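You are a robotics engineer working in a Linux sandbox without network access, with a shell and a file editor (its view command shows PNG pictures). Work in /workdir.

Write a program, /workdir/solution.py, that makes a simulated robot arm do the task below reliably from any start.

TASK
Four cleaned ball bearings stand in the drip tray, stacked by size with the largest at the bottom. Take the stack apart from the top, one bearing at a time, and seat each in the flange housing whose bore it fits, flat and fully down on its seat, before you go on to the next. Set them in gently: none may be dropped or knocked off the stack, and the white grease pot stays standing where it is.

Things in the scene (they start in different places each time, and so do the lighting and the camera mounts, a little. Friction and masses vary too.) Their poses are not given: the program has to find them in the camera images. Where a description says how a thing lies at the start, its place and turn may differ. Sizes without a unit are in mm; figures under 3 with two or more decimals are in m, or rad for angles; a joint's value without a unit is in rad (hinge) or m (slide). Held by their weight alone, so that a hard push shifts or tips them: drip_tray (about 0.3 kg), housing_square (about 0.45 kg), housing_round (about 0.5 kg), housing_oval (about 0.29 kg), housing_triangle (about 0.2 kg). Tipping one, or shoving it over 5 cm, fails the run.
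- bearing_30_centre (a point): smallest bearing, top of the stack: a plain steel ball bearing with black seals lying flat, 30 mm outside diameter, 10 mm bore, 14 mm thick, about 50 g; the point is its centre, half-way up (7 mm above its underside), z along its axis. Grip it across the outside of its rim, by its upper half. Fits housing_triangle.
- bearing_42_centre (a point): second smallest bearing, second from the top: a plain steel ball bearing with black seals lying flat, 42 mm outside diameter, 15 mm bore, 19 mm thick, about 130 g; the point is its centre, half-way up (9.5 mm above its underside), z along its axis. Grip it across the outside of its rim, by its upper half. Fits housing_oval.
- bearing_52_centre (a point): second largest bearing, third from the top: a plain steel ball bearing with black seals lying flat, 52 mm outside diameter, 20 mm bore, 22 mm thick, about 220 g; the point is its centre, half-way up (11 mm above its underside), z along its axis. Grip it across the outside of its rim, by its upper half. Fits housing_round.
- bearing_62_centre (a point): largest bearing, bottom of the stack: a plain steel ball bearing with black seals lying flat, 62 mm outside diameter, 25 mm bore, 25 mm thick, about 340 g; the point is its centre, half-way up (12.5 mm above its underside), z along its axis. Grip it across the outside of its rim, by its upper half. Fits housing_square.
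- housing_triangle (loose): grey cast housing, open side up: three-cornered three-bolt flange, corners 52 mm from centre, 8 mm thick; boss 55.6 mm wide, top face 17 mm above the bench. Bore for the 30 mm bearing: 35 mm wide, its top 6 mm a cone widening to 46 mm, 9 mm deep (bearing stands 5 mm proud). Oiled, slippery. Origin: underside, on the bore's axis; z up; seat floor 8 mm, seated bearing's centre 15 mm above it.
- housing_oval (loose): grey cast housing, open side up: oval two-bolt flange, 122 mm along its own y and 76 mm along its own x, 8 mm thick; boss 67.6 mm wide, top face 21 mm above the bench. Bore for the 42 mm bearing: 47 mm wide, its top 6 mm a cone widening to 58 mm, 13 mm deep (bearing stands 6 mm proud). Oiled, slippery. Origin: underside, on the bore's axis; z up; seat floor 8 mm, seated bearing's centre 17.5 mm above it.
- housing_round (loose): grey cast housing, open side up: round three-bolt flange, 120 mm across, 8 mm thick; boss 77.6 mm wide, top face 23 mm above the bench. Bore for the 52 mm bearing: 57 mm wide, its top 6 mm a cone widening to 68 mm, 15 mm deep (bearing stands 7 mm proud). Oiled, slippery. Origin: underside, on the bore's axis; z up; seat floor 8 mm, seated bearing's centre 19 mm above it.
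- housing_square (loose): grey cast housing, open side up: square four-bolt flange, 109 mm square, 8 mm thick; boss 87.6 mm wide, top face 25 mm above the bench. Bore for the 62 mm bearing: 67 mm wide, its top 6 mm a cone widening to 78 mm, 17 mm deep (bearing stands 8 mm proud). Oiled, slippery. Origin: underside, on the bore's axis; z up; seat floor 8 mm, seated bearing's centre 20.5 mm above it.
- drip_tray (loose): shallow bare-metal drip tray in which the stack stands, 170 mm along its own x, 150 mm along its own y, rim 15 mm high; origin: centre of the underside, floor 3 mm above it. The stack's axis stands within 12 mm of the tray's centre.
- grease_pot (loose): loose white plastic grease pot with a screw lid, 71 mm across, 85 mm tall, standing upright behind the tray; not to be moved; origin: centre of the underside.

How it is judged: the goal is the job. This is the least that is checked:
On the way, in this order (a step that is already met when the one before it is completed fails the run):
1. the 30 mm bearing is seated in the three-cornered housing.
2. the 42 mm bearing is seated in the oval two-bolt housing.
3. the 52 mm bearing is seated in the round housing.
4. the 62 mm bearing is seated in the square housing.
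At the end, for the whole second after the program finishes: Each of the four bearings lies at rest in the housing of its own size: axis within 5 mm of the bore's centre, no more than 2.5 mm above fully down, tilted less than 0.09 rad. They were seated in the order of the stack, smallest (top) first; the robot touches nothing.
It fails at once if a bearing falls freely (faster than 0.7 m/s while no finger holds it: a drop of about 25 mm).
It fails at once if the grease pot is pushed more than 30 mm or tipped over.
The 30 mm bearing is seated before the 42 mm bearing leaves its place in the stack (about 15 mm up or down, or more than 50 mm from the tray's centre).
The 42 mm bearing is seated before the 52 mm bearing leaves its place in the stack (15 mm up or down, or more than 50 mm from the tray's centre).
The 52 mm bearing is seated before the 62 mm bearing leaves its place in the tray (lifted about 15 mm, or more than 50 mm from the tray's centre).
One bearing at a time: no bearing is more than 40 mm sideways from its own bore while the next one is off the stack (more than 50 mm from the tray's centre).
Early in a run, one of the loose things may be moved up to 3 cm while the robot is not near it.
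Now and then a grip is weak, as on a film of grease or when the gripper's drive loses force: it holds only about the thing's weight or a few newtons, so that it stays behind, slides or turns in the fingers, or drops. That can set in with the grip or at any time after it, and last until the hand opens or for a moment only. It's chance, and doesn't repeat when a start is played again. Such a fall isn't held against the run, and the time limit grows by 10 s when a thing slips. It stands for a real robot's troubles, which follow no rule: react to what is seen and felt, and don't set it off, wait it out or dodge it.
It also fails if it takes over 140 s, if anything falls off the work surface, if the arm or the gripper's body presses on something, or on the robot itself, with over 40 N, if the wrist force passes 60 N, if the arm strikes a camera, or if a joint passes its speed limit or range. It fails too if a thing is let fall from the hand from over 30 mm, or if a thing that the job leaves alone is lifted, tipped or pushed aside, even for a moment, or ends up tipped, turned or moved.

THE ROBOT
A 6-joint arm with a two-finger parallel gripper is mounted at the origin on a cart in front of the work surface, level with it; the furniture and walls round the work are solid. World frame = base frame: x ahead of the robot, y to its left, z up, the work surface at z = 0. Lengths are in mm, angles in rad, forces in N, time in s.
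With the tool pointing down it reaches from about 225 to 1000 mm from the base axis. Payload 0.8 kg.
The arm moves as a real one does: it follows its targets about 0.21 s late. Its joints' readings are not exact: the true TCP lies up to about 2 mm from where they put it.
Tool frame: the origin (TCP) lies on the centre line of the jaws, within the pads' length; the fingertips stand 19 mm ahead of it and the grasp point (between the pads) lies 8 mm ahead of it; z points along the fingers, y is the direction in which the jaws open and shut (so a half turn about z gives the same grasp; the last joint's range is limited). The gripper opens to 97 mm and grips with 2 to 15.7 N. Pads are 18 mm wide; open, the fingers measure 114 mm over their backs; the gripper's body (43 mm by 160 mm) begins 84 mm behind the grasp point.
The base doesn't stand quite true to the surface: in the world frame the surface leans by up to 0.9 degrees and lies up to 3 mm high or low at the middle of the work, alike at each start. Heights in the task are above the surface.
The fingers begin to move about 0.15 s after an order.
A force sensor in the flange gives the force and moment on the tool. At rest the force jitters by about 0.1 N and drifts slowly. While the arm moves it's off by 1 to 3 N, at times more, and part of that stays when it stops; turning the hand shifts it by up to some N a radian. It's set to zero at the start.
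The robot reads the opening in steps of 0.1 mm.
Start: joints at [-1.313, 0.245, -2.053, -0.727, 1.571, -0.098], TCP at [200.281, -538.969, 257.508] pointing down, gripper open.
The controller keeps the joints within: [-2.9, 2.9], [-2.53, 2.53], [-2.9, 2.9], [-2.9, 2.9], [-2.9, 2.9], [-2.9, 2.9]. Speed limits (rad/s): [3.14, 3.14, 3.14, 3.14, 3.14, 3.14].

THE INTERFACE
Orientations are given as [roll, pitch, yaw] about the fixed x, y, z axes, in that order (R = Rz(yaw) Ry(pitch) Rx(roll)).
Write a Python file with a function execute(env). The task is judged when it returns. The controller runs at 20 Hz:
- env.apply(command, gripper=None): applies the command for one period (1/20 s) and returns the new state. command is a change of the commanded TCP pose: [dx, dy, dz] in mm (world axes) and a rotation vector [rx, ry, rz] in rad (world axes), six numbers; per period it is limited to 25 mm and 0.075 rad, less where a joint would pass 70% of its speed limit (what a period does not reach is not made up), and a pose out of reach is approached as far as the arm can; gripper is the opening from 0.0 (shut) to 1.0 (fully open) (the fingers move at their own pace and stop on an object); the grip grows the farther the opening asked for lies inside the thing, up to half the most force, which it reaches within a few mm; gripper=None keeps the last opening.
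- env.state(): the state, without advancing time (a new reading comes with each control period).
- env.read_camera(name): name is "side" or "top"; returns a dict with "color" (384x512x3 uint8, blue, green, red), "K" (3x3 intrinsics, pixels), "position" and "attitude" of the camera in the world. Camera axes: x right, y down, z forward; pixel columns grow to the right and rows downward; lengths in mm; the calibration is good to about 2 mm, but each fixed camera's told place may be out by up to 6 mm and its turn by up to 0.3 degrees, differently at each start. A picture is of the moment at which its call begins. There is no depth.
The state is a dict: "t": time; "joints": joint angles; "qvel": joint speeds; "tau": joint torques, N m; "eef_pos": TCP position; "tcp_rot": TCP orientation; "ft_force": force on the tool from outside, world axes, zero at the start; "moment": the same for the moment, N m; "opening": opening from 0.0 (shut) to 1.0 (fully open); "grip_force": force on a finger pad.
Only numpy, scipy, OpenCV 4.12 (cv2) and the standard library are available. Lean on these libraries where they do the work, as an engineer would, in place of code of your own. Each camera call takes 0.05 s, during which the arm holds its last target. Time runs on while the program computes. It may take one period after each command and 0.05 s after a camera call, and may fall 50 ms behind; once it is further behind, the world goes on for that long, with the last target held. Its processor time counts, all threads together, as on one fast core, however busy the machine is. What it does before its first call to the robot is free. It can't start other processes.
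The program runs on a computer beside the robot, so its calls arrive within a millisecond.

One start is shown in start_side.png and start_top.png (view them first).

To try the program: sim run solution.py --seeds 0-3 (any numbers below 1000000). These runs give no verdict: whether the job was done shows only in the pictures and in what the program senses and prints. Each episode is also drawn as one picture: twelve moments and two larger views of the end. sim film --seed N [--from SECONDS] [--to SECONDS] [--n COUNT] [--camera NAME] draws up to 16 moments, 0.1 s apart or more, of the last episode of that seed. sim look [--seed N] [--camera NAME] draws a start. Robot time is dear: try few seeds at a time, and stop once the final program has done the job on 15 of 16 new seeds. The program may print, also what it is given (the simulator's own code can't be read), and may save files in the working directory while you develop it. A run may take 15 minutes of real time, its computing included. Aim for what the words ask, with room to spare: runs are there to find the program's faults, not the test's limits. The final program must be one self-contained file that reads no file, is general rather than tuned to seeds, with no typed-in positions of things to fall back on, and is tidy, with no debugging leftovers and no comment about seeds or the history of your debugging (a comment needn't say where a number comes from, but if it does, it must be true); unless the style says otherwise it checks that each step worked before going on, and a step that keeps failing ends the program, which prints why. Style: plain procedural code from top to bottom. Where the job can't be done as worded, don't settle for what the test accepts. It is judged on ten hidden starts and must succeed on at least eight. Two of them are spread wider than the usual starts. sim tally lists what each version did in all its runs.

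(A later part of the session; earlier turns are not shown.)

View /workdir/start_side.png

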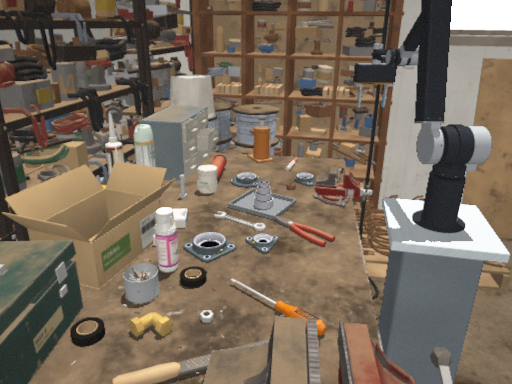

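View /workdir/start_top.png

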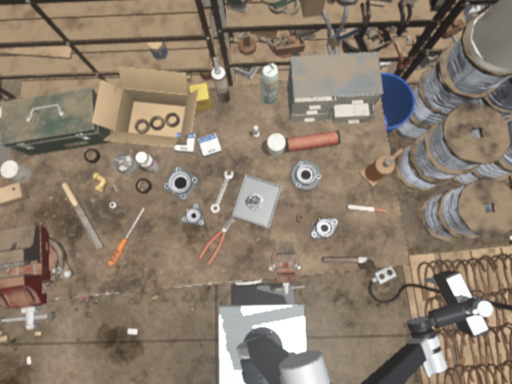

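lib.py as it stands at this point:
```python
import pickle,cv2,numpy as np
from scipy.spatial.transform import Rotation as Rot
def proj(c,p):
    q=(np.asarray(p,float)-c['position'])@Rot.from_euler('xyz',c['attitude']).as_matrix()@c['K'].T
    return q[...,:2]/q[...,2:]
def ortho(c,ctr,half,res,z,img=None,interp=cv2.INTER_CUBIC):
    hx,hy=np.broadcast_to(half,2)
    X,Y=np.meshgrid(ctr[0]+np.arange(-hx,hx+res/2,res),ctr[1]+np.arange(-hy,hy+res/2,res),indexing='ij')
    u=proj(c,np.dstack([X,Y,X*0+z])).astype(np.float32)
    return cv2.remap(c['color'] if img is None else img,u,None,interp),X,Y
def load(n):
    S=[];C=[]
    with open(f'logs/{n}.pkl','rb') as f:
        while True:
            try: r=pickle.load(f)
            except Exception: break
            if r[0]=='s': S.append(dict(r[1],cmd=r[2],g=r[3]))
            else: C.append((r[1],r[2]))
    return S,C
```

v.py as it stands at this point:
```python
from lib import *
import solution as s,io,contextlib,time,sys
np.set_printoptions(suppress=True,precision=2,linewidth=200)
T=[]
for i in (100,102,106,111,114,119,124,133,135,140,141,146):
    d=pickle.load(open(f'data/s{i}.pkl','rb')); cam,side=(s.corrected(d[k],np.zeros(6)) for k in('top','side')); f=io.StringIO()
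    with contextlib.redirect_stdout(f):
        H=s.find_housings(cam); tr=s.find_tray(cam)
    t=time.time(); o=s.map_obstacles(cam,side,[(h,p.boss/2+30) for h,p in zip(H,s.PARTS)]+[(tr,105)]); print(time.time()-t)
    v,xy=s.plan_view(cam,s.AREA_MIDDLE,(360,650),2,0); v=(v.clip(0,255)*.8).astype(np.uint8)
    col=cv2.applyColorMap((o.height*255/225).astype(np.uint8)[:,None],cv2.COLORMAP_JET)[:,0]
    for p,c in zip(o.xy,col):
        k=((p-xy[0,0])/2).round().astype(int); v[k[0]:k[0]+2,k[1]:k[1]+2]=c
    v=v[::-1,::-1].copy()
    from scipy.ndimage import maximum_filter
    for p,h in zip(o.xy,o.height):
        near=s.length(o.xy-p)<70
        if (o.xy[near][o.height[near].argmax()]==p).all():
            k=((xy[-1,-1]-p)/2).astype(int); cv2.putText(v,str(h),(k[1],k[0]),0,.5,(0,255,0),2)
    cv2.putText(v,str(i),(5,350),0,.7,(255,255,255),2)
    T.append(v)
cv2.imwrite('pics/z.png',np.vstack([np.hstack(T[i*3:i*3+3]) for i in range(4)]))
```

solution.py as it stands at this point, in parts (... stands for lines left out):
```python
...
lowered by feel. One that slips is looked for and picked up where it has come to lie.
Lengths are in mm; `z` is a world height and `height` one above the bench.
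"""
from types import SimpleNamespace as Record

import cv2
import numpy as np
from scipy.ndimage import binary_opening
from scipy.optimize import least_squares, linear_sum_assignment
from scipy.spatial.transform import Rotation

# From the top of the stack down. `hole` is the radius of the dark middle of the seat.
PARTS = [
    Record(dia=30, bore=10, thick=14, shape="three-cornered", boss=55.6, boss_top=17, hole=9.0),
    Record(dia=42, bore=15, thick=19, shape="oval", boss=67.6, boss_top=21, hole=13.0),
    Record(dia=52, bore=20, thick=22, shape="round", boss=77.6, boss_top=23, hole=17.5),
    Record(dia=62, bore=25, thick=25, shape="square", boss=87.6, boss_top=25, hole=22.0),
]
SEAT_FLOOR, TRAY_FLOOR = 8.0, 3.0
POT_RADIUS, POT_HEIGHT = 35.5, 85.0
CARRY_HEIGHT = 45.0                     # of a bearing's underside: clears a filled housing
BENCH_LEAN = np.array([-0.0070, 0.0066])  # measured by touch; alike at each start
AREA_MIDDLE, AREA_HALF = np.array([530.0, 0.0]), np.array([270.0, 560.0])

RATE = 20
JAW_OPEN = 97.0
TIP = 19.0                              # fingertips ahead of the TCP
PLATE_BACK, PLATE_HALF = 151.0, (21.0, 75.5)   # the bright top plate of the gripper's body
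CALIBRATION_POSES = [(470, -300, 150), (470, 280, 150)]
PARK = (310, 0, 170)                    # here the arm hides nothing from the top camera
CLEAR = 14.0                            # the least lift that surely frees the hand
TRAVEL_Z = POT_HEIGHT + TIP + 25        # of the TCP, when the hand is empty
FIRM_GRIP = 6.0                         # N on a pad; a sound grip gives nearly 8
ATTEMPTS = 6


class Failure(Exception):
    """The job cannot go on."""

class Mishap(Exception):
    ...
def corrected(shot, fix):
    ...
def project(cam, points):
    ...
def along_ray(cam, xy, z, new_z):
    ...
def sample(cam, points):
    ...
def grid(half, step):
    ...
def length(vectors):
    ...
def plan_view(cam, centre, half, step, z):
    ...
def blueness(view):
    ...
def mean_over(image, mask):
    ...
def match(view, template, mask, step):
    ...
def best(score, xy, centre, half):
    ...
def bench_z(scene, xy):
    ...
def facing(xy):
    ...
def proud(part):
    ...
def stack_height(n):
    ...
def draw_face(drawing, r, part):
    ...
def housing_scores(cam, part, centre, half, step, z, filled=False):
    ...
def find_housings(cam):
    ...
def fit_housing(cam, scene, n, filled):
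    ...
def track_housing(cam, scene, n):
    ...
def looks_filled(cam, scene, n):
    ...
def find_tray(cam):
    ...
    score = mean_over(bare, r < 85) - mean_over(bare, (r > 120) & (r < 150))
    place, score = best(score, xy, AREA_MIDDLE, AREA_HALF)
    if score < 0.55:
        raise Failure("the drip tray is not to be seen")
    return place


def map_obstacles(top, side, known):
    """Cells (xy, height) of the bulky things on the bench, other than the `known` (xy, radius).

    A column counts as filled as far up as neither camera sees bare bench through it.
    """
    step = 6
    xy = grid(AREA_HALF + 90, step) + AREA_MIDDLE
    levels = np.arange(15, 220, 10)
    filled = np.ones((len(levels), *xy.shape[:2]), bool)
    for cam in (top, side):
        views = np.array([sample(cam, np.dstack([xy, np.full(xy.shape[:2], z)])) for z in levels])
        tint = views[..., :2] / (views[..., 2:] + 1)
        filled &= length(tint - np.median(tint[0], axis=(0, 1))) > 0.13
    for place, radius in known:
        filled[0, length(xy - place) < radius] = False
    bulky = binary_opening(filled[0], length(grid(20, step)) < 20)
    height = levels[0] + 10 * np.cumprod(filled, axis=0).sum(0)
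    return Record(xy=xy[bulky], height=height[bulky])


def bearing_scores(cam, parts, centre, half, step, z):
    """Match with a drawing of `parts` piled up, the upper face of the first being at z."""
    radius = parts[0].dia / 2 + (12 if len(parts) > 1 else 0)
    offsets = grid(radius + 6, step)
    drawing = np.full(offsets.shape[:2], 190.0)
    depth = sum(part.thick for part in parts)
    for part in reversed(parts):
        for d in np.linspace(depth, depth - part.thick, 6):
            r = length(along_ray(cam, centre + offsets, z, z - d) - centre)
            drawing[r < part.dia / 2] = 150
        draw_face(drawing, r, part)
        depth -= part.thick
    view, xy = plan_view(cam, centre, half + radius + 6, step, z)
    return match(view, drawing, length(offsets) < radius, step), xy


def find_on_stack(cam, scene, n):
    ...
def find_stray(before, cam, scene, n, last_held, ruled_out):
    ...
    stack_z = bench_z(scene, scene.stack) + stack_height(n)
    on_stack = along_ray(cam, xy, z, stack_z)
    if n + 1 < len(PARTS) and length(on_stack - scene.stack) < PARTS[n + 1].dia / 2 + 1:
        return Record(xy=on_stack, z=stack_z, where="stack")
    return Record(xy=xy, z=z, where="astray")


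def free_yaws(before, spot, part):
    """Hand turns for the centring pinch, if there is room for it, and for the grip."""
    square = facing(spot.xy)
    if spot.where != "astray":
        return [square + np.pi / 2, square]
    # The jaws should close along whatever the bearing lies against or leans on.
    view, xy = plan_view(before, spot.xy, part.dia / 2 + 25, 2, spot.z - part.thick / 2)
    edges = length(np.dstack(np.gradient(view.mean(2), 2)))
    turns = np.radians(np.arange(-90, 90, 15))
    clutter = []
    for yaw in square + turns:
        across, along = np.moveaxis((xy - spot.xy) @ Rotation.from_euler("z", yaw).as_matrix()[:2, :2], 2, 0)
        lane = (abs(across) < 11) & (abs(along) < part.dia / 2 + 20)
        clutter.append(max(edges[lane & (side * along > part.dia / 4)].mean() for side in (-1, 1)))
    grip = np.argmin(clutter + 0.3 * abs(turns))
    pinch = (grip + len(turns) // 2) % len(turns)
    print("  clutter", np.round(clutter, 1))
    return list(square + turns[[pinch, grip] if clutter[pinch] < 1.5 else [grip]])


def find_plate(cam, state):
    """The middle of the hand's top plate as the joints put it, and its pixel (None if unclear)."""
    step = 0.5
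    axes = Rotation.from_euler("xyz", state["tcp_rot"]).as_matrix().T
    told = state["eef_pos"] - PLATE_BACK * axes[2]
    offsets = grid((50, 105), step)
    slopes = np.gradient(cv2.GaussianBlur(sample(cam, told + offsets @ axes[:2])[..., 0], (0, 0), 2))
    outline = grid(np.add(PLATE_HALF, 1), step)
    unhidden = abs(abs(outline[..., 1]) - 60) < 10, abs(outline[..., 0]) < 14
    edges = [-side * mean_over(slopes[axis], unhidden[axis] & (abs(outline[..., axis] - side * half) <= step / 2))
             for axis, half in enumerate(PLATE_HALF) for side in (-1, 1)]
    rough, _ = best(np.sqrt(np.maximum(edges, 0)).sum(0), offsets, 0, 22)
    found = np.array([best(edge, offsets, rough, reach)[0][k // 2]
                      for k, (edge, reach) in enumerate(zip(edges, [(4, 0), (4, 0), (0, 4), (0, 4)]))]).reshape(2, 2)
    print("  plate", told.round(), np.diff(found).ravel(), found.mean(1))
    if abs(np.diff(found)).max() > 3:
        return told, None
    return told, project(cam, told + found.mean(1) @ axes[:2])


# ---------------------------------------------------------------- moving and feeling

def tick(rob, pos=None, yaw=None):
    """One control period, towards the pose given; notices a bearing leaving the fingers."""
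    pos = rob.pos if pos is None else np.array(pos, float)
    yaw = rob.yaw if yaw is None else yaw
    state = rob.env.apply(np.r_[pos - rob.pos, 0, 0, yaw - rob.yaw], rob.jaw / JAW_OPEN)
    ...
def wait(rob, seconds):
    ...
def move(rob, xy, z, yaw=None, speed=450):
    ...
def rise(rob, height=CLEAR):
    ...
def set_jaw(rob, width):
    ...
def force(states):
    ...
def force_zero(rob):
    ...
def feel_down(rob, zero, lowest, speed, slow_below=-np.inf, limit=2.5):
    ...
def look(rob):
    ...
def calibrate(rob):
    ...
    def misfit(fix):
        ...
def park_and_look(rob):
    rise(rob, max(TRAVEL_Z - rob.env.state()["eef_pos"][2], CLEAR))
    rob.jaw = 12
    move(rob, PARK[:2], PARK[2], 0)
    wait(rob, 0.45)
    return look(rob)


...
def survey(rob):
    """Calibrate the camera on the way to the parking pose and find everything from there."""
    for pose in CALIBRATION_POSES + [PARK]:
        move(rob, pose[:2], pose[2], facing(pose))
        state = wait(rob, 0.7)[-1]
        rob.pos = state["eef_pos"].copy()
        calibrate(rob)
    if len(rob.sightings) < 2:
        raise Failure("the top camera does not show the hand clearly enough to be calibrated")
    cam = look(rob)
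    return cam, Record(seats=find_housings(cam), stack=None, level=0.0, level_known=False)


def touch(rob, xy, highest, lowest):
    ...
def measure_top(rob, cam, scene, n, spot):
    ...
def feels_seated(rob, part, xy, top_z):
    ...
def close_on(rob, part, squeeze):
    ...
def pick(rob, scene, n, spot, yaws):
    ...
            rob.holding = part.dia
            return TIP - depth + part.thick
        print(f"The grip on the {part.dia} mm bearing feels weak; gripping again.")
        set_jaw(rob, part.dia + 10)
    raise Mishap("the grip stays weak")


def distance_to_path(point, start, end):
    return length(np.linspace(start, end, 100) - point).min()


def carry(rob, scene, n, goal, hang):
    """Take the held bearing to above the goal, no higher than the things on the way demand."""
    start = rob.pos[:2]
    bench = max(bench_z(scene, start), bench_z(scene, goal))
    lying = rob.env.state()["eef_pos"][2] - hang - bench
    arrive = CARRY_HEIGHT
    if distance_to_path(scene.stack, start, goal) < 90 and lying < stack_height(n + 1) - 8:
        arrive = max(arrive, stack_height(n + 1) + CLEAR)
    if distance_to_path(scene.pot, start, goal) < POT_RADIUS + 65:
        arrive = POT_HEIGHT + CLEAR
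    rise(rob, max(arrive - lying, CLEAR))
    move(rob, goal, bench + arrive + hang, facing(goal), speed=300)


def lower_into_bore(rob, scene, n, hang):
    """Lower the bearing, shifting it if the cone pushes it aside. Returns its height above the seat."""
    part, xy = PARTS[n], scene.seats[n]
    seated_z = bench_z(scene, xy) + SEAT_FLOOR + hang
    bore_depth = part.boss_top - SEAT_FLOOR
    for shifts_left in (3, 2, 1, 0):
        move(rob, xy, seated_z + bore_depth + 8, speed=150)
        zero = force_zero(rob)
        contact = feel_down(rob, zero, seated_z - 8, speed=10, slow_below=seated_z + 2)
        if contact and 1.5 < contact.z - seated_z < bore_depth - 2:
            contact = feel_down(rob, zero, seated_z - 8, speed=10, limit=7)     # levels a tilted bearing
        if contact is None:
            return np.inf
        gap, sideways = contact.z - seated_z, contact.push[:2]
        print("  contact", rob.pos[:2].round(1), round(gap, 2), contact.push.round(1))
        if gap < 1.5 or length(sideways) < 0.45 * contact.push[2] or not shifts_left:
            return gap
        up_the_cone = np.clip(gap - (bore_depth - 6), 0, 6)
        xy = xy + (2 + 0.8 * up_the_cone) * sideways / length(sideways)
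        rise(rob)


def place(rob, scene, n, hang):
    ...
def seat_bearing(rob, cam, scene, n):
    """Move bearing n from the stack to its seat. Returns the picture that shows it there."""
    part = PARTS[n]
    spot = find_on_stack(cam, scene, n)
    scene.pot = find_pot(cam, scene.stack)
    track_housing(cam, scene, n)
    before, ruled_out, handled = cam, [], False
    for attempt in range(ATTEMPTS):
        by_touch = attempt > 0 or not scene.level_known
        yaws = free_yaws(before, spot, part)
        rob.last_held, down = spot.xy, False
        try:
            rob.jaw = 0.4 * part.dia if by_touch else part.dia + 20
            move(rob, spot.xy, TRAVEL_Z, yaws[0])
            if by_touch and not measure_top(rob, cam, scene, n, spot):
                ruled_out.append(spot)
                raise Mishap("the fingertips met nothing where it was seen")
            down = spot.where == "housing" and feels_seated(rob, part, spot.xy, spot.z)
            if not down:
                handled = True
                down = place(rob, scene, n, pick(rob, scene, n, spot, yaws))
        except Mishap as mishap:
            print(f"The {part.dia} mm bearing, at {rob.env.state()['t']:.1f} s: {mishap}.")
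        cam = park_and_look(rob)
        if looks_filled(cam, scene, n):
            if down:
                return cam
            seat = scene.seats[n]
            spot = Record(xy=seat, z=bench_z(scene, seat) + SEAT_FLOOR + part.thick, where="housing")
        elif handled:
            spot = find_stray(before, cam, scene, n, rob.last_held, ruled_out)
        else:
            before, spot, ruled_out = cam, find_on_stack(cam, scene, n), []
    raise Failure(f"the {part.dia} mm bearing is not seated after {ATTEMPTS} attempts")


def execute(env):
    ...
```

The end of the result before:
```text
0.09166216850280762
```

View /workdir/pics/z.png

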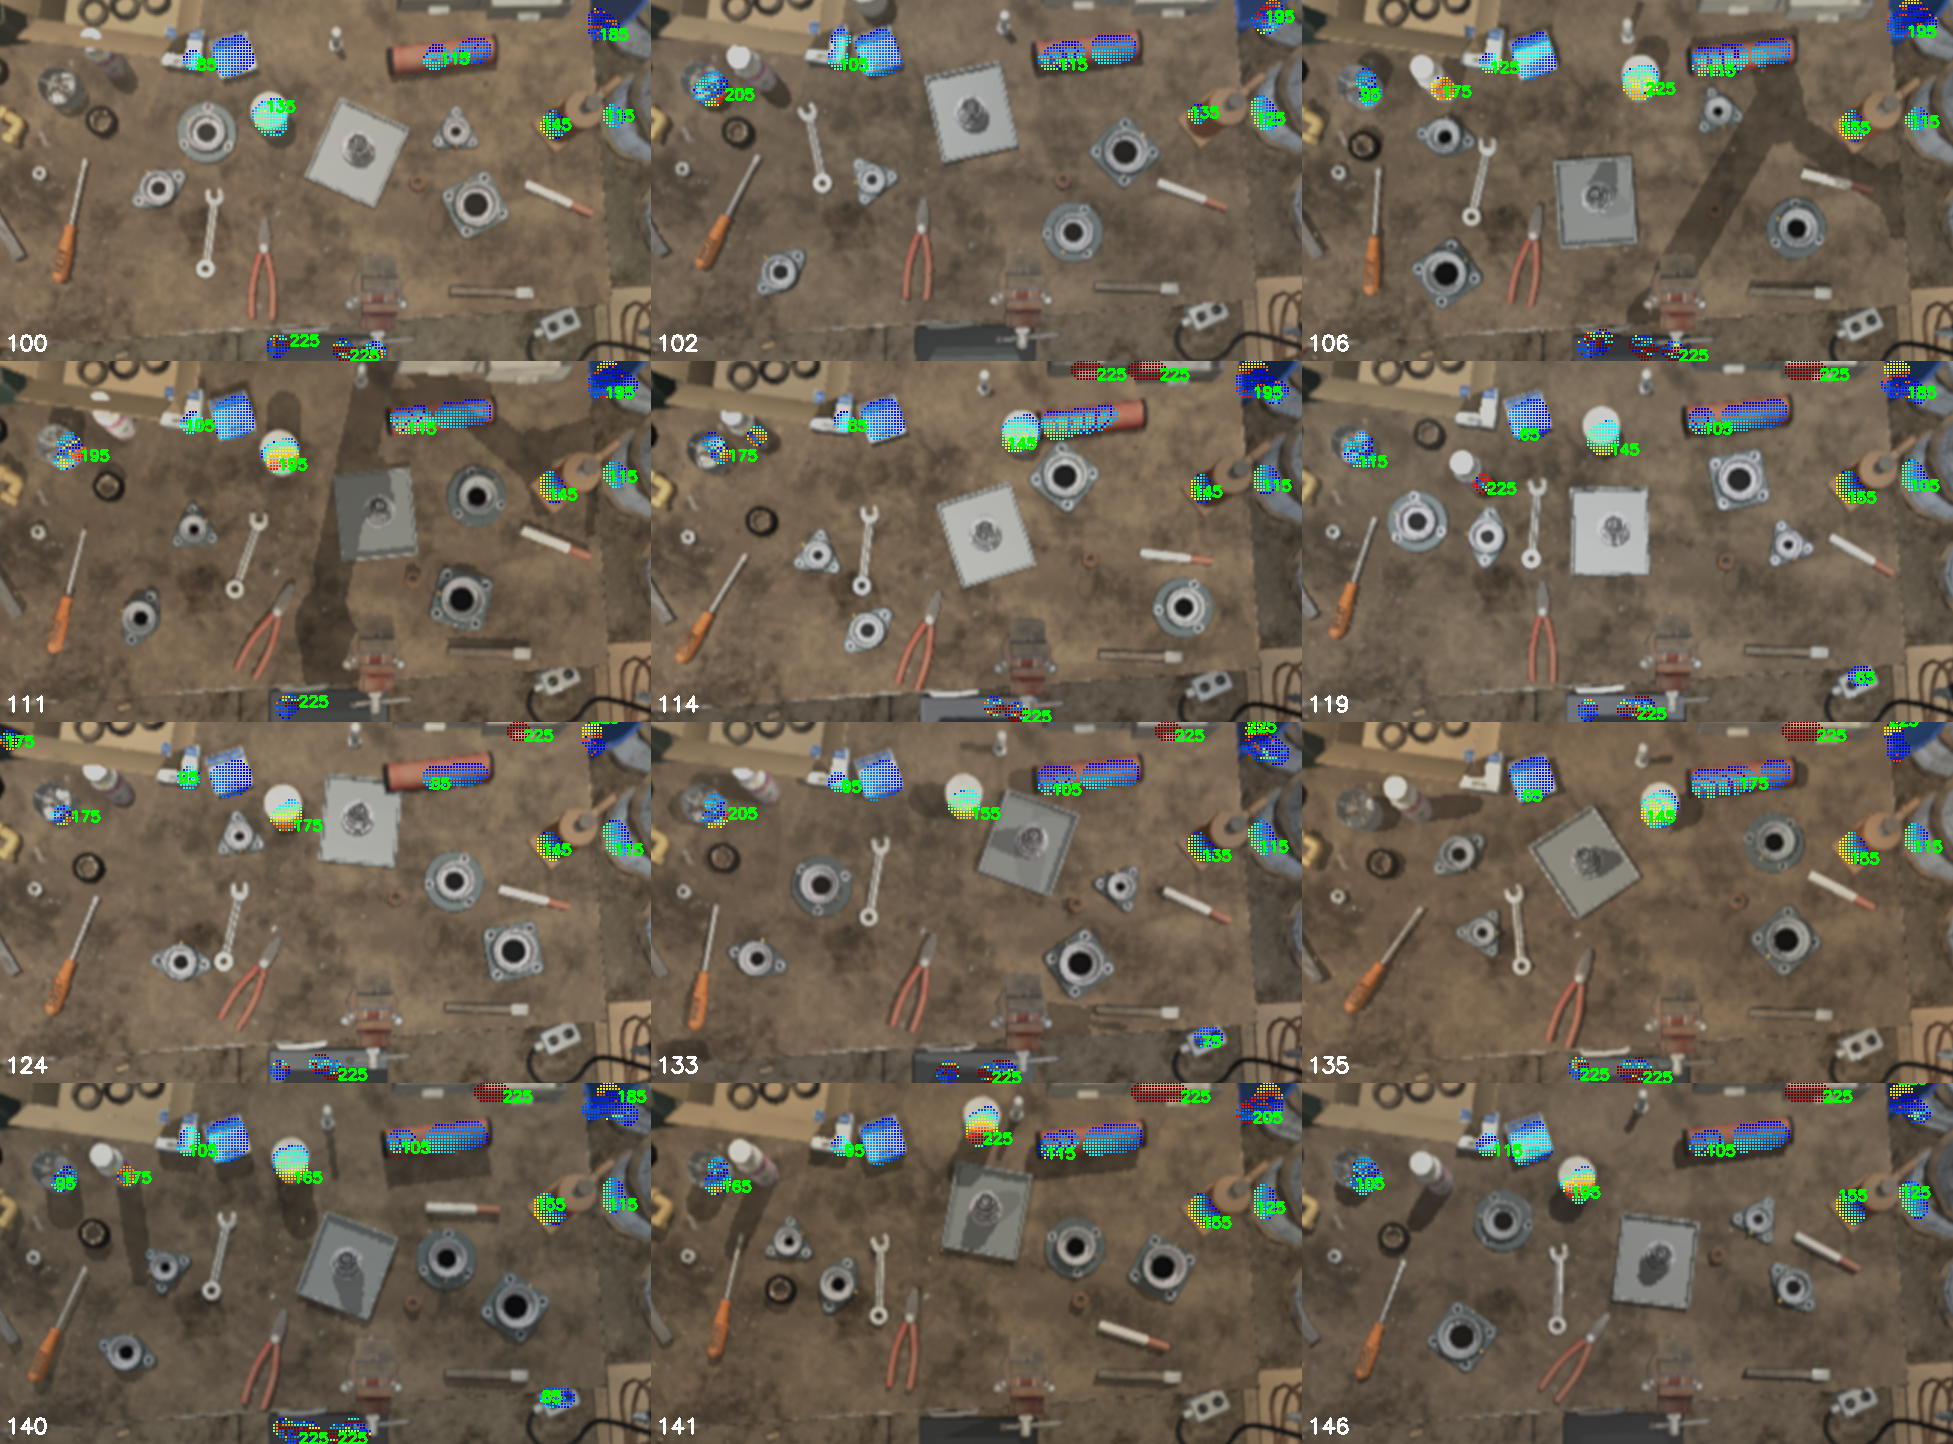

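```bash
cd /workdir; cat > v.py <<'E'
from lib import *
import solution as s,io,contextlib,time,sys
np.set_printoptions(suppress=True,precision=2,linewidth=200)
T=[]
for i in (119,106,135,140,146,102):
    d=pickle.load(open(f'data/s{i}.pkl','rb')); cam,side=(s.corrected(d[k],np.zeros(6)) for k in('top','side'))
    c=np.array([690,350]); r=s.length(s.grid(30,2))
    v,xy=s.plan_view(cam,c,130,2,150); p,sc=s.best(s.match(v,r<20,r<30,2),xy,c,100); print(i,p,sc)
    Z,X=np.meshgrid(np.arange(200,-30,-.5),np.arange(60,-60,-.5),indexing='ij')
    im=s.sample(side,np.dstack([p[0]+X,X*0+p[1],Z])).clip(0,255).astype(np.uint8)
    for z in range(0,200,50): cv2.line(im,(0,(200-z)*2),(40,(200-z)*2),(0,255,0))
    T.append(np.vstack([im,s.plan_view(cam,p,59.9,.5,150)[0].clip(0,255).astype(np.uint8)[:,np.r_[0,:239]]]))
U=[]
for i in (102,123,139,131,113,107):
    d=pickle.load(open(f'data/s{i}.pkl','rb')); cam=s.corrected(d['top'],np.zeros(6))
    with contextlib.redirect_stdout(io.StringIO()): H=s.find_housings(cam)
    sc,xy=s.housing_scores(cam,s.PARTS[0],s.AREA_MIDDLE,s.AREA_HALF,2,8)
    for h in H: sc[s.length(xy-h)<60]=-1
    p,v=s.best(sc,xy,s.AREA_MIDDLE,s.AREA_HALF); print(p,v)
    U.append(s.plan_view(cam,p,59.9,.5,8)[0].clip(0,255).astype(np.uint8)[:,np.r_[0,:239]])
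cv2.imwrite('pics/z.png',np.vstack([np.hstack(T),np.hstack(U)]))
E
python3 v.py
```

View /workdir/pics/z.png

```text
119 [652. 294.] 0.90660286
106 [712. 362.] 0.8021504
135 [716. 414.] 0.89206517
140 [706. 396.] 0.90150416
146 [692. 370.] 0.8793459
102 [734. 422.] 0.88763016
[ 260. -448.] 0.8550436
[ 264. -470.] 0.81937426
[ 260. -458.] 0.6728149
[458.  44.] 0.40674362
[ 260. -442.] 0.8326418
[ 260. -488.] 0.7658737
```

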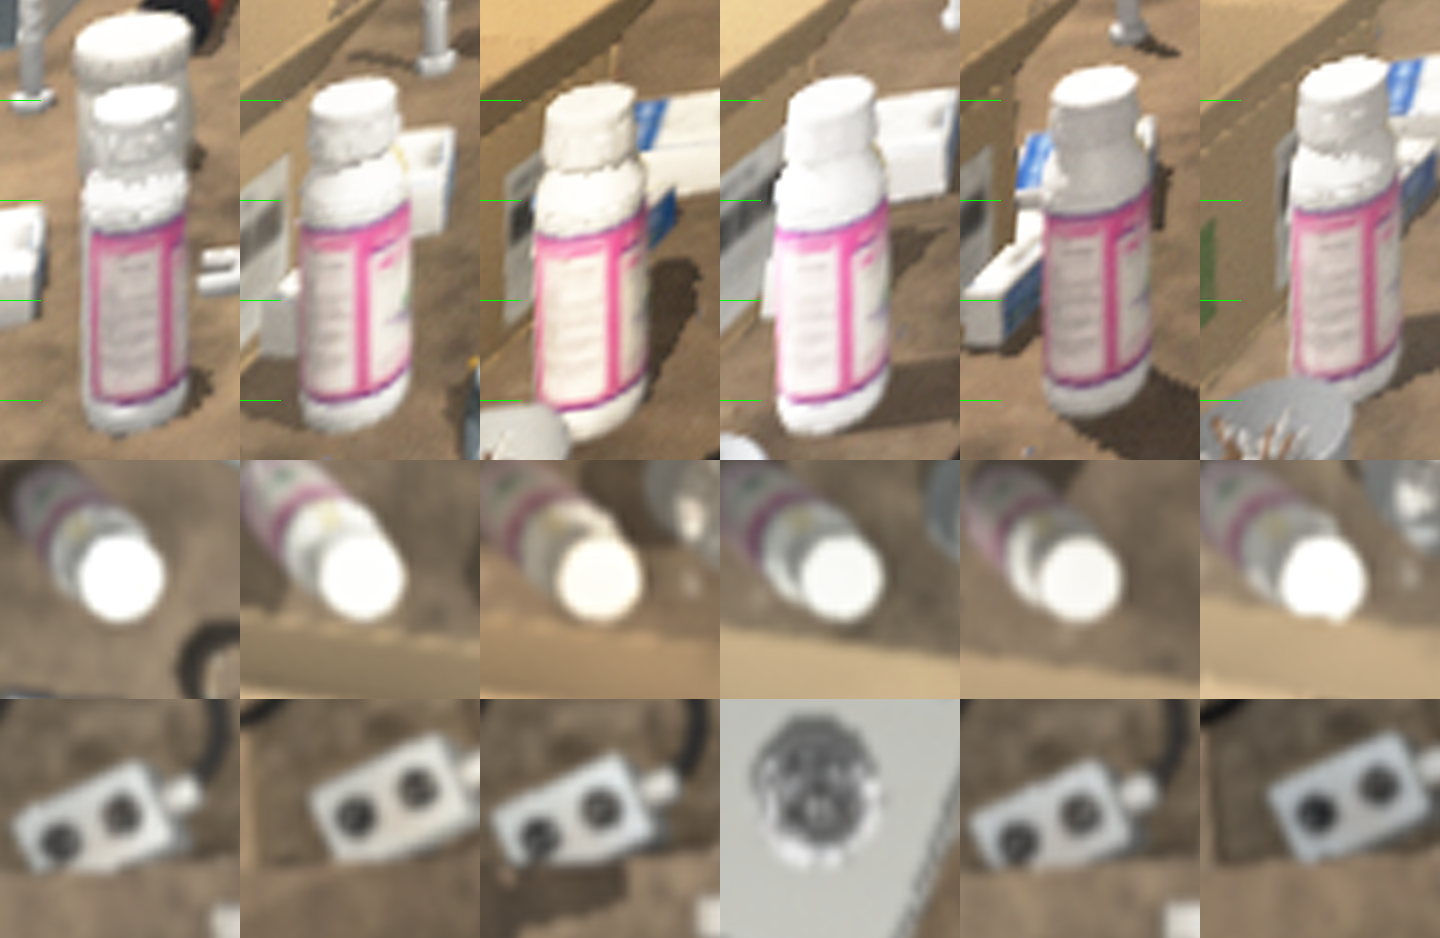

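```bash
cd /workdir; python3 - <<'E'
s=open('solution.py').read()
def sub(a,b):
    global s
    assert s.count(a)==1,a
    s=s.replace(a,b)
def rep(a,b,new):
    global s
    i=s.index(a); j=s.index(b,i)
    s=s[:i]+new+s[j:]
sub("from scipy.ndimage import binary_opening\n","")
sub("POT_RADIUS, POT_HEIGHT = 35.5, 85.0\n",'''# The grease pot and the bottle may stand in the way; each is known by its round white lid.
TALL_KINDS = [Record(lid=35.5, radius=35.5, height=85), Record(lid=21.0, radius=28.0, height=155)]
''')
sub("np.array([530.0, 0.0]), np.array([270.0, 560.0])","np.array([550.0, 0.0]), np.array([260.0, 560.0])")
sub("PARK = (310, 0, 170)  ","PARK = (310, 0, 195)  ")
sub("[(470, -300, 150), (470, 280, 150)]","[(470, -300, 150), (450, 280, 150)]")
sub("TRAVEL_Z = POT_HEIGHT + TIP + 25        # of the TCP, when the hand is empty\n","")
sub("PLATE_BACK, PLATE_HALF",'''FINGERS_HALF = (31.0, 42.0)             # outline of the fingers with the largest bearing
BODY_BACK, BODY_HALF = 76.0, (21.5, 80.0)       # underside and outline of the gripper's body
PLATE_BACK, PLATE_HALF''') if False else None
s=s.replace("PLATE_BACK, PLATE_HALF = ",'''FINGERS_HALF = (31.0, 42.0)             # outline of the fingers with the largest bearing
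BODY_BACK, BODY_HALF = 76.0, (21.5, 80.0)       # underside and outline of the gripper's body
PLATE_BACK, PLATE_HALF = ''')
rep("def map_obstacles","def bearing_scores",'''def find_tall_things(cam):
    things = []
    for kind in TALL_KINDS:
        view, xy = plan_view(cam, AREA_MIDDLE, AREA_HALF + 110, 2, kind.height)
        r = length(grid(kind.lid + 10, 2))
        score = match(view, r < kind.lid, r < kind.lid + 10, 2)
        place, score = best(score, xy, AREA_MIDDLE + (60, 0), AREA_HALF)
        print("  tall", place, round(score, 2))
        if score > 0.7:
            things.append(Record(xy=place, radius=kind.radius, height=kind.height))
    return things


''')
rep("def free_yaws","def find_plate","")
sub("# ---------------------------------------------------------------- moving and feeling",'''# ---------------------------------------------------------------- keeping clear

def in_hand_axes(offset, yaw):
    """A level offset as its parts across and along the jaws' travel."""
    x, y = np.moveaxis(offset, -1, 0)
    return np.stack([x * np.cos(yaw) + y * np.sin(yaw), y * np.cos(yaw) - x * np.sin(yaw)], axis=-1)


def clearance(thing, xy, yaw, half):
    """Level distance between a thing and an outline carried by the hand at (xy, yaw)."""
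    return length(np.maximum(abs(in_hand_axes(thing.xy - xy, yaw)) - half, 0)) - thing.radius


def cramped(scene, xy):
    """For each of the TURNS at xy, the mm by which the lowered gripper's body lacks its margin."""
    lacks = [MARGIN - clearance(thing, xy, facing(xy) + TURNS, BODY_HALF)
             for thing in scene.tall if thing.height > BODY_BACK + TIP]
    return np.max([np.zeros(len(TURNS))] + lacks, axis=0)


def roomy_yaw(scene, xy):
    return facing(xy) + TURNS[np.argmin(cramped(scene, xy) + abs(TURNS))]


def grip_yaws(before, scene, spot, part):
    """Hand turns for the centring pinch, if there is room for it, and for the grip."""
    if spot.where == "housing":
        return [roomy_yaw(scene, spot.xy)]
    lack, clutter = cramped(scene, spot.xy), np.zeros(len(TURNS))
    if spot.where == "astray":      # the jaws should close along whatever it lies against or leans on
        view, xy = plan_view(before, spot.xy, part.dia / 2 + 25, 2, spot.z - part.thick / 2)
        edges = length(np.dstack(np.gradient(view.mean(2), 2)))
        for k, turn in enumerate(TURNS):
            across, along = np.moveaxis(in_hand_axes(xy - spot.xy, facing(spot.xy) + turn), 2, 0)
            lane = (abs(across) < 11) & (abs(along) < part.dia / 2 + 20)
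            clutter[k] = max(edges[lane & (side * along > part.dia / 4)].mean() for side in (-1, 1))
    grip = TURNS[np.argmin(lack + clutter + 0.3 * abs(TURNS))]
    pinch = [grip + (np.pi / 2 if grip < 0.01 else -np.pi / 2)] if clutter.max() < 1.5 and not lack.any() else []
    return [facing(spot.xy) + turn for turn in pinch + [grip]]


def carry_height(scene, n, start, start_yaw, goal, goal_yaw, lying, hang):
    """The lowest height of the bearing's underside at which it and the hand clear the way."""
    things = list(scene.tall)
    if lying < stack_height(n + 1) - 8:
        things.append(Record(xy=scene.stack, radius=PARTS[-1].dia / 2, height=stack_height(n + 1)))
    path, yaws = np.linspace(start, goal, 100), np.linspace(start_yaw, goal_yaw, 100)
    heights = [CARRY_HEIGHT]
    for thing in things:
        for half, above in ((FINGERS_HALF, 0), (BODY_HALF, hang + BODY_BACK)):
            if clearance(thing, path, yaws, half).min() < MARGIN:
                heights.append(thing.height + CLEAR - above)
    return max(heights)


# ---------------------------------------------------------------- moving and feeling''')
sub("FIRM_GRIP =","MARGIN = 20.0                           # level distance kept from tall things\nTURNS = np.radians(np.arange(-90, 90, 15))\nFIRM_GRIP =")
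rep("def distance_to_path","def lower_into_bore",'''def carry(rob, scene, n, goal, hang):
    """Take the held bearing to above the goal, no higher than the things on the way demand."""
    start, goal_yaw = rob.pos[:2], roomy_yaw(scene, goal)
    bench = max(bench_z(scene, start), bench_z(scene, goal))
    lying = rob.env.state()["eef_pos"][2] - hang - bench
    height = carry_height(scene, n, start, rob.yaw, goal, goal_yaw, lying, hang)
    print("  carry", height)
    rise(rob, max(height - lying, CLEAR))
    move(rob, goal, bench + height + hang, goal_yaw, speed=300)


''')
sub("max(TRAVEL_Z - rob","max(PARK[2] - rob"); sub("move(rob, spot.xy, TRAVEL_Z, yaws[0])","move(rob, spot.xy, PARK[2], yaws[0])")
sub("scene.pot = find_pot(cam, scene.stack)","scene.tall = find_tall_things(cam)")
sub("free_yaws(before, spot, part)","grip_yaws(before, scene, spot, part)")
sub("stack=None, level","stack=None, tall=[], level")
open('solution.py','w').write(s)
E
cat > v.py <<'E'
from lib import *
import solution as s,io,contextlib,time
np.set_printoptions(suppress=True,precision=2,linewidth=200)
T=[]
for i in range(100,148):
    d=pickle.load(open(f'data/s{i}.pkl','rb')); cam=s.corrected(d['top'],np.zeros(6)); f=io.StringIO()
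    with contextlib.redirect_stdout(f):
        sc=s.Record(seats=s.find_housings(cam),level=0.)
        t=time.time(); sc.tall=s.find_tall_things(cam); t=time.time()-t
        sp=s.find_on_stack(cam,sc,0)
    L=f.getvalue().split('\n')
    y=s.grip_yaws(cam,sc,sp,s.PARTS[0])
    print(i,L[0][9:],L[1],L[2],np.array(y)-s.facing(sp.xy),[int(s.carry_height(sc,n,sp.xy,y[-1],h,s.roomy_yaw(sc,h),s.stack_height(n+1),30)) for n,h in enumerate(sc.seats)],np.array([s.roomy_yaw(sc,h)-s.facing(h) for h in sc.seats]),'minx',min(h[0] for h in sc.seats))
    im=cam.image.copy()
    for k,h in enumerate(sc.seats): cv2.putText(im,str(k),tuple((s.project(cam,np.r_[h,8])+(8,-8)).astype(int)),0,.5,(0,255,0),1)
    for p in sc.tall: cv2.circle(im,tuple(s.project(cam,np.r_[p.xy,p.height]).round().astype(int)),3,(0,0,255) if p.height<100 else (255,0,0),-1)
    T.append(im[100:270,110:410])
cv2.imwrite('pics/z.png',np.vstack([np.hstack(T[i*6:i*6+6]) for i in range(8)]));print(t)
E
python3 v.py
```

View /workdir/pics/z.png

```text
100 [0.91 0.87 0.89 0.93] [0.39 0.51 0.63 0.7 ]   tall [650. 106.] 0.96   tall [354. 212.] 0.7 [1.57 0.  ] [45, 99, 99, 45] [0. 0. 0. 0.] minx 480.0
101 [0.94 0.95 0.95 0.94] [0.44 0.54 0.68 0.65]   tall [828.  42.] 0.95   tall [726. 430.] 0.89 [1.57 0.  ] [45, 45, 45, 45] [0. 0. 0. 0.] minx 410.0
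102 [0.9  0.87 0.93 0.93] [0.37 0.51 0.64 0.73]   tall [760. 184.] 0.71   tall [732. 422.] 0.89 [1.57 0.  ] [45, 45, 45, 45] [0. 0. 0. 0.] minx 346.0
103 [0.91 0.93 0.94 0.95] [0.43 0.63 0.78 0.79]   tall [790.   8.] 0.94   tall [710. 388.] 0.91 [1.57 0.  ] [45, 45, 45, 45] [0. 0. 0. 0.] minx 428.0
104 [0.93 0.92 0.95 0.92] [0.48 0.46 0.62 0.69]   tall [680. -62.] 0.95   tall [430. 284.] 0.72 [1.57 0.  ] [45, 45, 169, 45] [0. 0. 0. 0.] minx 452.0
105 [0.89 0.92 0.92 0.91] [0.52 0.6  0.72 0.77]   tall [742. -28.] 0.94   tall [350.  76.] 0.74 [1.57 0.  ] [45, 45, 45, 45] [0. 0. 0. 0.] minx 354.0
106 [0.9  0.89 0.92 0.91] [0.37 0.39 0.53 0.52]   tall [716. -26.] 0.89   tall [710. 360.] 0.81 [1.57 0.  ] [45, 45, 45, 45] [0. 0. 0. 0.] minx 342.0
107 [0.92 0.92 0.93 0.95] [0.42 0.45 0.57 0.62]   tall [748. -52.] 0.96   tall [474. 158.] 0.73 [1.57 0.  ] [45, 45, 169, 45] [0. 0. 0. 0.] minx 350.0
108 [0.93 0.87 0.91 0.95] [0.35 0.39 0.56 0.62]   tall [726. -82.] 0.95   tall [702. 416.] 0.94 [1.57 0.  ] [45, 45, 45, 45] [0. 0. 0. 0.] minx 420.0
109 [0.91 0.93 0.94 0.94] [0.44 0.63 0.74 0.68]   tall [850.  66.] 0.96   tall [ 850. -222.] 0.65 [1.57 0.  ] [45, 45, 45, 45] [0. 0. 0. 0.] minx 422.0
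110 [0.83 0.87 0.88 0.91] [0.52 0.43 0.48 0.49]   tall [706. -28.] 0.94   tall [688. 402.] 0.93 [1.57 0.  ] [45, 45, 45, 45] [0. 0. 0. 0.] minx 424.0
111 [0.86 0.89 0.9  0.9 ] [0.37 0.45 0.52 0.43]   tall [692.  86.] 0.85   tall [ 746. -280.] 0.71 [1.57 0.  ] [45, 45, 45, 45] [0. 0. 0. 0.] minx 376.0
112 [0.9  0.91 0.95 0.95] [0.37 0.45 0.61 0.61]   tall [744.  50.] 0.94   tall [710. 388.] 0.92 [1.57 0.  ] [45, 45, 45, 45] [0. 0. 0. 0.] minx 416.0
113 [0.91 0.89 0.92 0.93] [0.5  0.46 0.66 0.79]   tall [756.  12.] 0.95   tall [406. 184.] 0.72 [1.57 0.  ] [45, 169, 45, 45] [0. 0. 0. 0.] minx 404.0
114 [0.92 0.93 0.96 0.95] [0.43 0.6  0.68 0.69]   tall [730. -84.] 0.94   tall [734. 434.] 0.72 [1.57 0.  ] [45, 45, 45, 45] [0. 0. 0. 0.] minx 352.0
115 [0.92 0.91 0.9  0.95] [0.43 0.53 0.67 0.72]   tall [798. -28.] 0.95   tall [388. 298.] 0.71 [1.57 0.  ] [45, 45, 169, 45] [0.   0.   1.05 0.  ] minx 394.0
116 [0.89 0.93 0.92 0.93] [0.41 0.51 0.69 0.77]   tall [714.  24.] 0.94   tall [724. 376.] 0.87 [1.57 0.  ] [45, 45, 45, 45] [0. 0. 0. 0.] minx 434.0
117 [0.91 0.89 0.92 0.91] [0.42 0.5  0.61 0.64]   tall [696.  56.] 0.89   tall [774. 386.] 0.79 [1.57 0.  ] [45, 45, 45, 45] [0. 0. 0. 0.] minx 360.0
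118 [0.92 0.92 0.95 0.95] [0.39 0.57 0.72 0.74]   tall [782.  82.] 0.95   tall [466. 166.] 0.72 [1.57 0.  ] [169, 45, 45, 45] [0. 0. 0. 0.] minx 426.0
119 [0.93 0.9  0.92 0.95] [0.5  0.53 0.68 0.73]   tall [738.  48.] 0.95   tall [650. 292.] 0.93 [1.57 0.  ] [45, 45, 169, 45] [0. 0. 0. 0.] minx 522.0
120 [0.91 0.93 0.95 0.95] [0.44 0.61 0.78 0.81]   tall [726. -32.] 0.94   tall [716. 390.] 0.91 [1.57 0.  ] [45, 45, 45, 45] [0. 0. 0. 0.] minx 440.0
121 [0.91 0.9  0.91 0.93] [0.36 0.47 0.61 0.66]   tall [728.  10.] 0.92   tall [706. 364.] 0.88 [1.57 0.  ] [45, 45, 45, 45] [0. 0. 0. 0.] minx 442.0
122 [0.89 0.9  0.93 0.93] [0.43 0.39 0.5  0.61]   tall [776. -84.] 0.94   tall [720. 390.] 0.92 [1.57 0.  ] [45, 45, 45, 45] [0. 0. 0. 0.] minx 432.0
123 [0.84 0.89 0.89 0.91] [0.48 0.4  0.52 0.52]   tall [750.   2.] 0.95   tall [730. 408.] 0.87 [1.57 0.  ] [45, 45, 45, 45] [0. 0. 0. 0.] minx 410.0
124 [0.93 0.93 0.94 0.95] [0.47 0.59 0.74 0.72]   tall [706.  78.] 0.96   tall [744. 406.] 0.77 [1.57 0.  ] [99, 99, 45, 45] [0. 0. 0. 0.] minx 410.0
125 [0.91 0.89 0.93 0.93] [0.43 0.55 0.66 0.7 ]   tall [744.  38.] 0.95   tall [ 850. -214.] 0.69 [1.57 0.  ] [45, 45, 45, 45] [0. 0. 0. 0.] minx 466.0
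126 [0.92 0.94 0.96 0.93] [0.43 0.56 0.66 0.58]   tall [750.  58.] 0.95   tall [704. 366.] 0.93 [1.57 0.  ] [45, 45, 45, 45] [0. 0. 0. 0.] minx 402.0
127 [0.93 0.93 0.94 0.95] [0.43 0.53 0.65 0.7 ]   tall [802.  14.] 0.95   tall [708. 374.] 0.9 [1.57 0.  ] [45, 45, 45, 45] [0. 0. 0. 0.] minx 508.0
128 [0.92 0.94 0.95 0.95] [0.45 0.61 0.76 0.76]   tall [724. -76.] 0.91   tall [456.  84.] 0.66 [1.57 0.  ] [45, 45, 45, 45] [0. 0. 0. 0.] minx 494.0
129 [0.93 0.9  0.91 0.89] [0.37 0.49 0.64 0.76]   tall [750. -62.] 0.95   tall [712. 382.] 0.92 [1.57 0.  ] [45, 45, 45, 45] [0. 0. 0. 0.] minx 432.0
130 [0.93 0.91 0.89 0.94] [0.5  0.4  0.49 0.64]   tall [732. -34.] 0.95   tall [712. 374.] 0.91 [1.57 0.  ] [45, 45, 45, 45] [0. 0. 0. 0.] minx 350.0
131 [0.89 0.9  0.89 0.92] [0.34 0.51 0.61 0.65]   tall [690.  -4.] 0.96   tall [694. 408.] 0.95 [1.57 0.  ] [45, 45, 45, 45] [0. 0. 0. 0.] minx 438.0
132 [0.92 0.91 0.93 0.94] [0.39 0.49 0.56 0.52]   tall [ 790. -134.] 0.92   tall [718. 412.] 0.81 [1.57 0.  ] [45, 45, 45, 45] [0. 0. 0. 0.] minx 442.0
133 [0.89 0.92 0.91 0.92] [0.39 0.43 0.54 0.54]   tall [726.  22.] 0.93   tall [488. 190.] 0.66 [1.57 0.  ] [45, 45, 45, 45] [0. 0. 0. 0.] minx 408.0
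134 [0.94 0.94 0.94 0.93] [0.42 0.55 0.67 0.66]   tall [758. -34.] 0.94   tall [706. 376.] 0.86 [1.57 0.  ] [45, 45, 45, 45] [0. 0. 0. 0.] minx 424.0
135 [0.86 0.84 0.91 0.92] [0.25 0.34 0.45 0.59]   tall [708. -60.] 0.92   tall [714. 412.] 0.9 [1.57 0.  ] [45, 45, 99, 45] [0. 0. 0. 0.] minx 454.0
136 [0.92 0.93 0.94 0.94] [0.5  0.56 0.66 0.72]   tall [714. -52.] 0.95   tall [740. 428.] 0.82 [1.57 0.  ] [45, 45, 45, 45] [0. 0. 0. 0.] minx 404.0
137 [0.93 0.93 0.89 0.92] [0.43 0.59 0.7  0.67]   tall [748. -44.] 0.95   tall [686. 424.] 0.94 [1.57 0.  ] [45, 45, 45, 45] [0. 0. 0. 0.] minx 384.0
138 [0.91 0.92 0.93 0.93] [0.38 0.37 0.6  0.67]   tall [712. -52.] 0.94   tall [722. 368.] 0.88 [1.57 0.  ] [45, 45, 45, 45] [0. 0. 0. 0.] minx 480.0
139 [0.89 0.94 0.92 0.93] [0.34 0.49 0.64 0.72]   tall [728.  76.] 0.94   tall [728. 398.] 0.86 [1.57 0.  ] [45, 45, 45, 45] [0. 0. 0. 0.] minx 390.0
140 [0.86 0.88 0.9  0.9 ] [0.38 0.43 0.56 0.57]   tall [722.  64.] 0.95   tall [704. 394.] 0.9 [1.57 0.  ] [45, 45, 45, 45] [0. 0. 0. 0.] minx 354.0
141 [0.87 0.9  0.9  0.92] [0.35 0.36 0.46 0.51]   tall [798. -12.] 0.94   tall [710. 418.] 0.88 [1.57 0.  ] [45, 45, 45, 45] [0. 0. 0. 0.] minx 488.0
142 [0.93 0.93 0.96 0.95] [0.54 0.71 0.83 0.76]   tall [764.  20.] 0.94   tall [738. 420.] 0.77 [1.57 0.  ] [45, 45, 45, 45] [0. 0. 0. 0.] minx 462.0
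143 [0.93 0.93 0.93 0.95] [0.4  0.47 0.6  0.57]   tall [770.  64.] 0.94   tall [710. 420.] 0.91 [1.57 0.  ] [45, 45, 45, 45] [0. 0. 0. 0.] minx 334.0
144 [0.91 0.92 0.9  0.91] [0.38 0.42 0.54 0.68]   tall [736. -18.] 0.95   tall [704. 416.] 0.93 [1.57 0.  ] [45, 45, 45, 45] [0. 0. 0. 0.] minx 332.0
145 [0.9  0.91 0.94 0.94] [0.46 0.6  0.75 0.73]   tall [696.  24.] 0.96   tall [350. 124.] 0.72 [1.57 0.  ] [45, 45, 45, 45] [0. 0. 0. 0.] minx 420.0
146 [0.83 0.82 0.85 0.88] [0.35 0.42 0.46 0.62]   tall [686.  96.] 0.96   tall [692. 368.] 0.88 [1.57 0.  ] [45, 45, 45, 45] [0. 0. 0. 0.] minx 384.0
147 [0.9  0.91 0.95 0.95] [0.48 0.53 0.63 0.66]   tall [690. -52.] 0.95   tall [436. 190.] 0.68 [1.57 0.  ] [45, 99, 45, 45] [0. 0. 0. 0.] minx 418.0
0.11058592796325684
```

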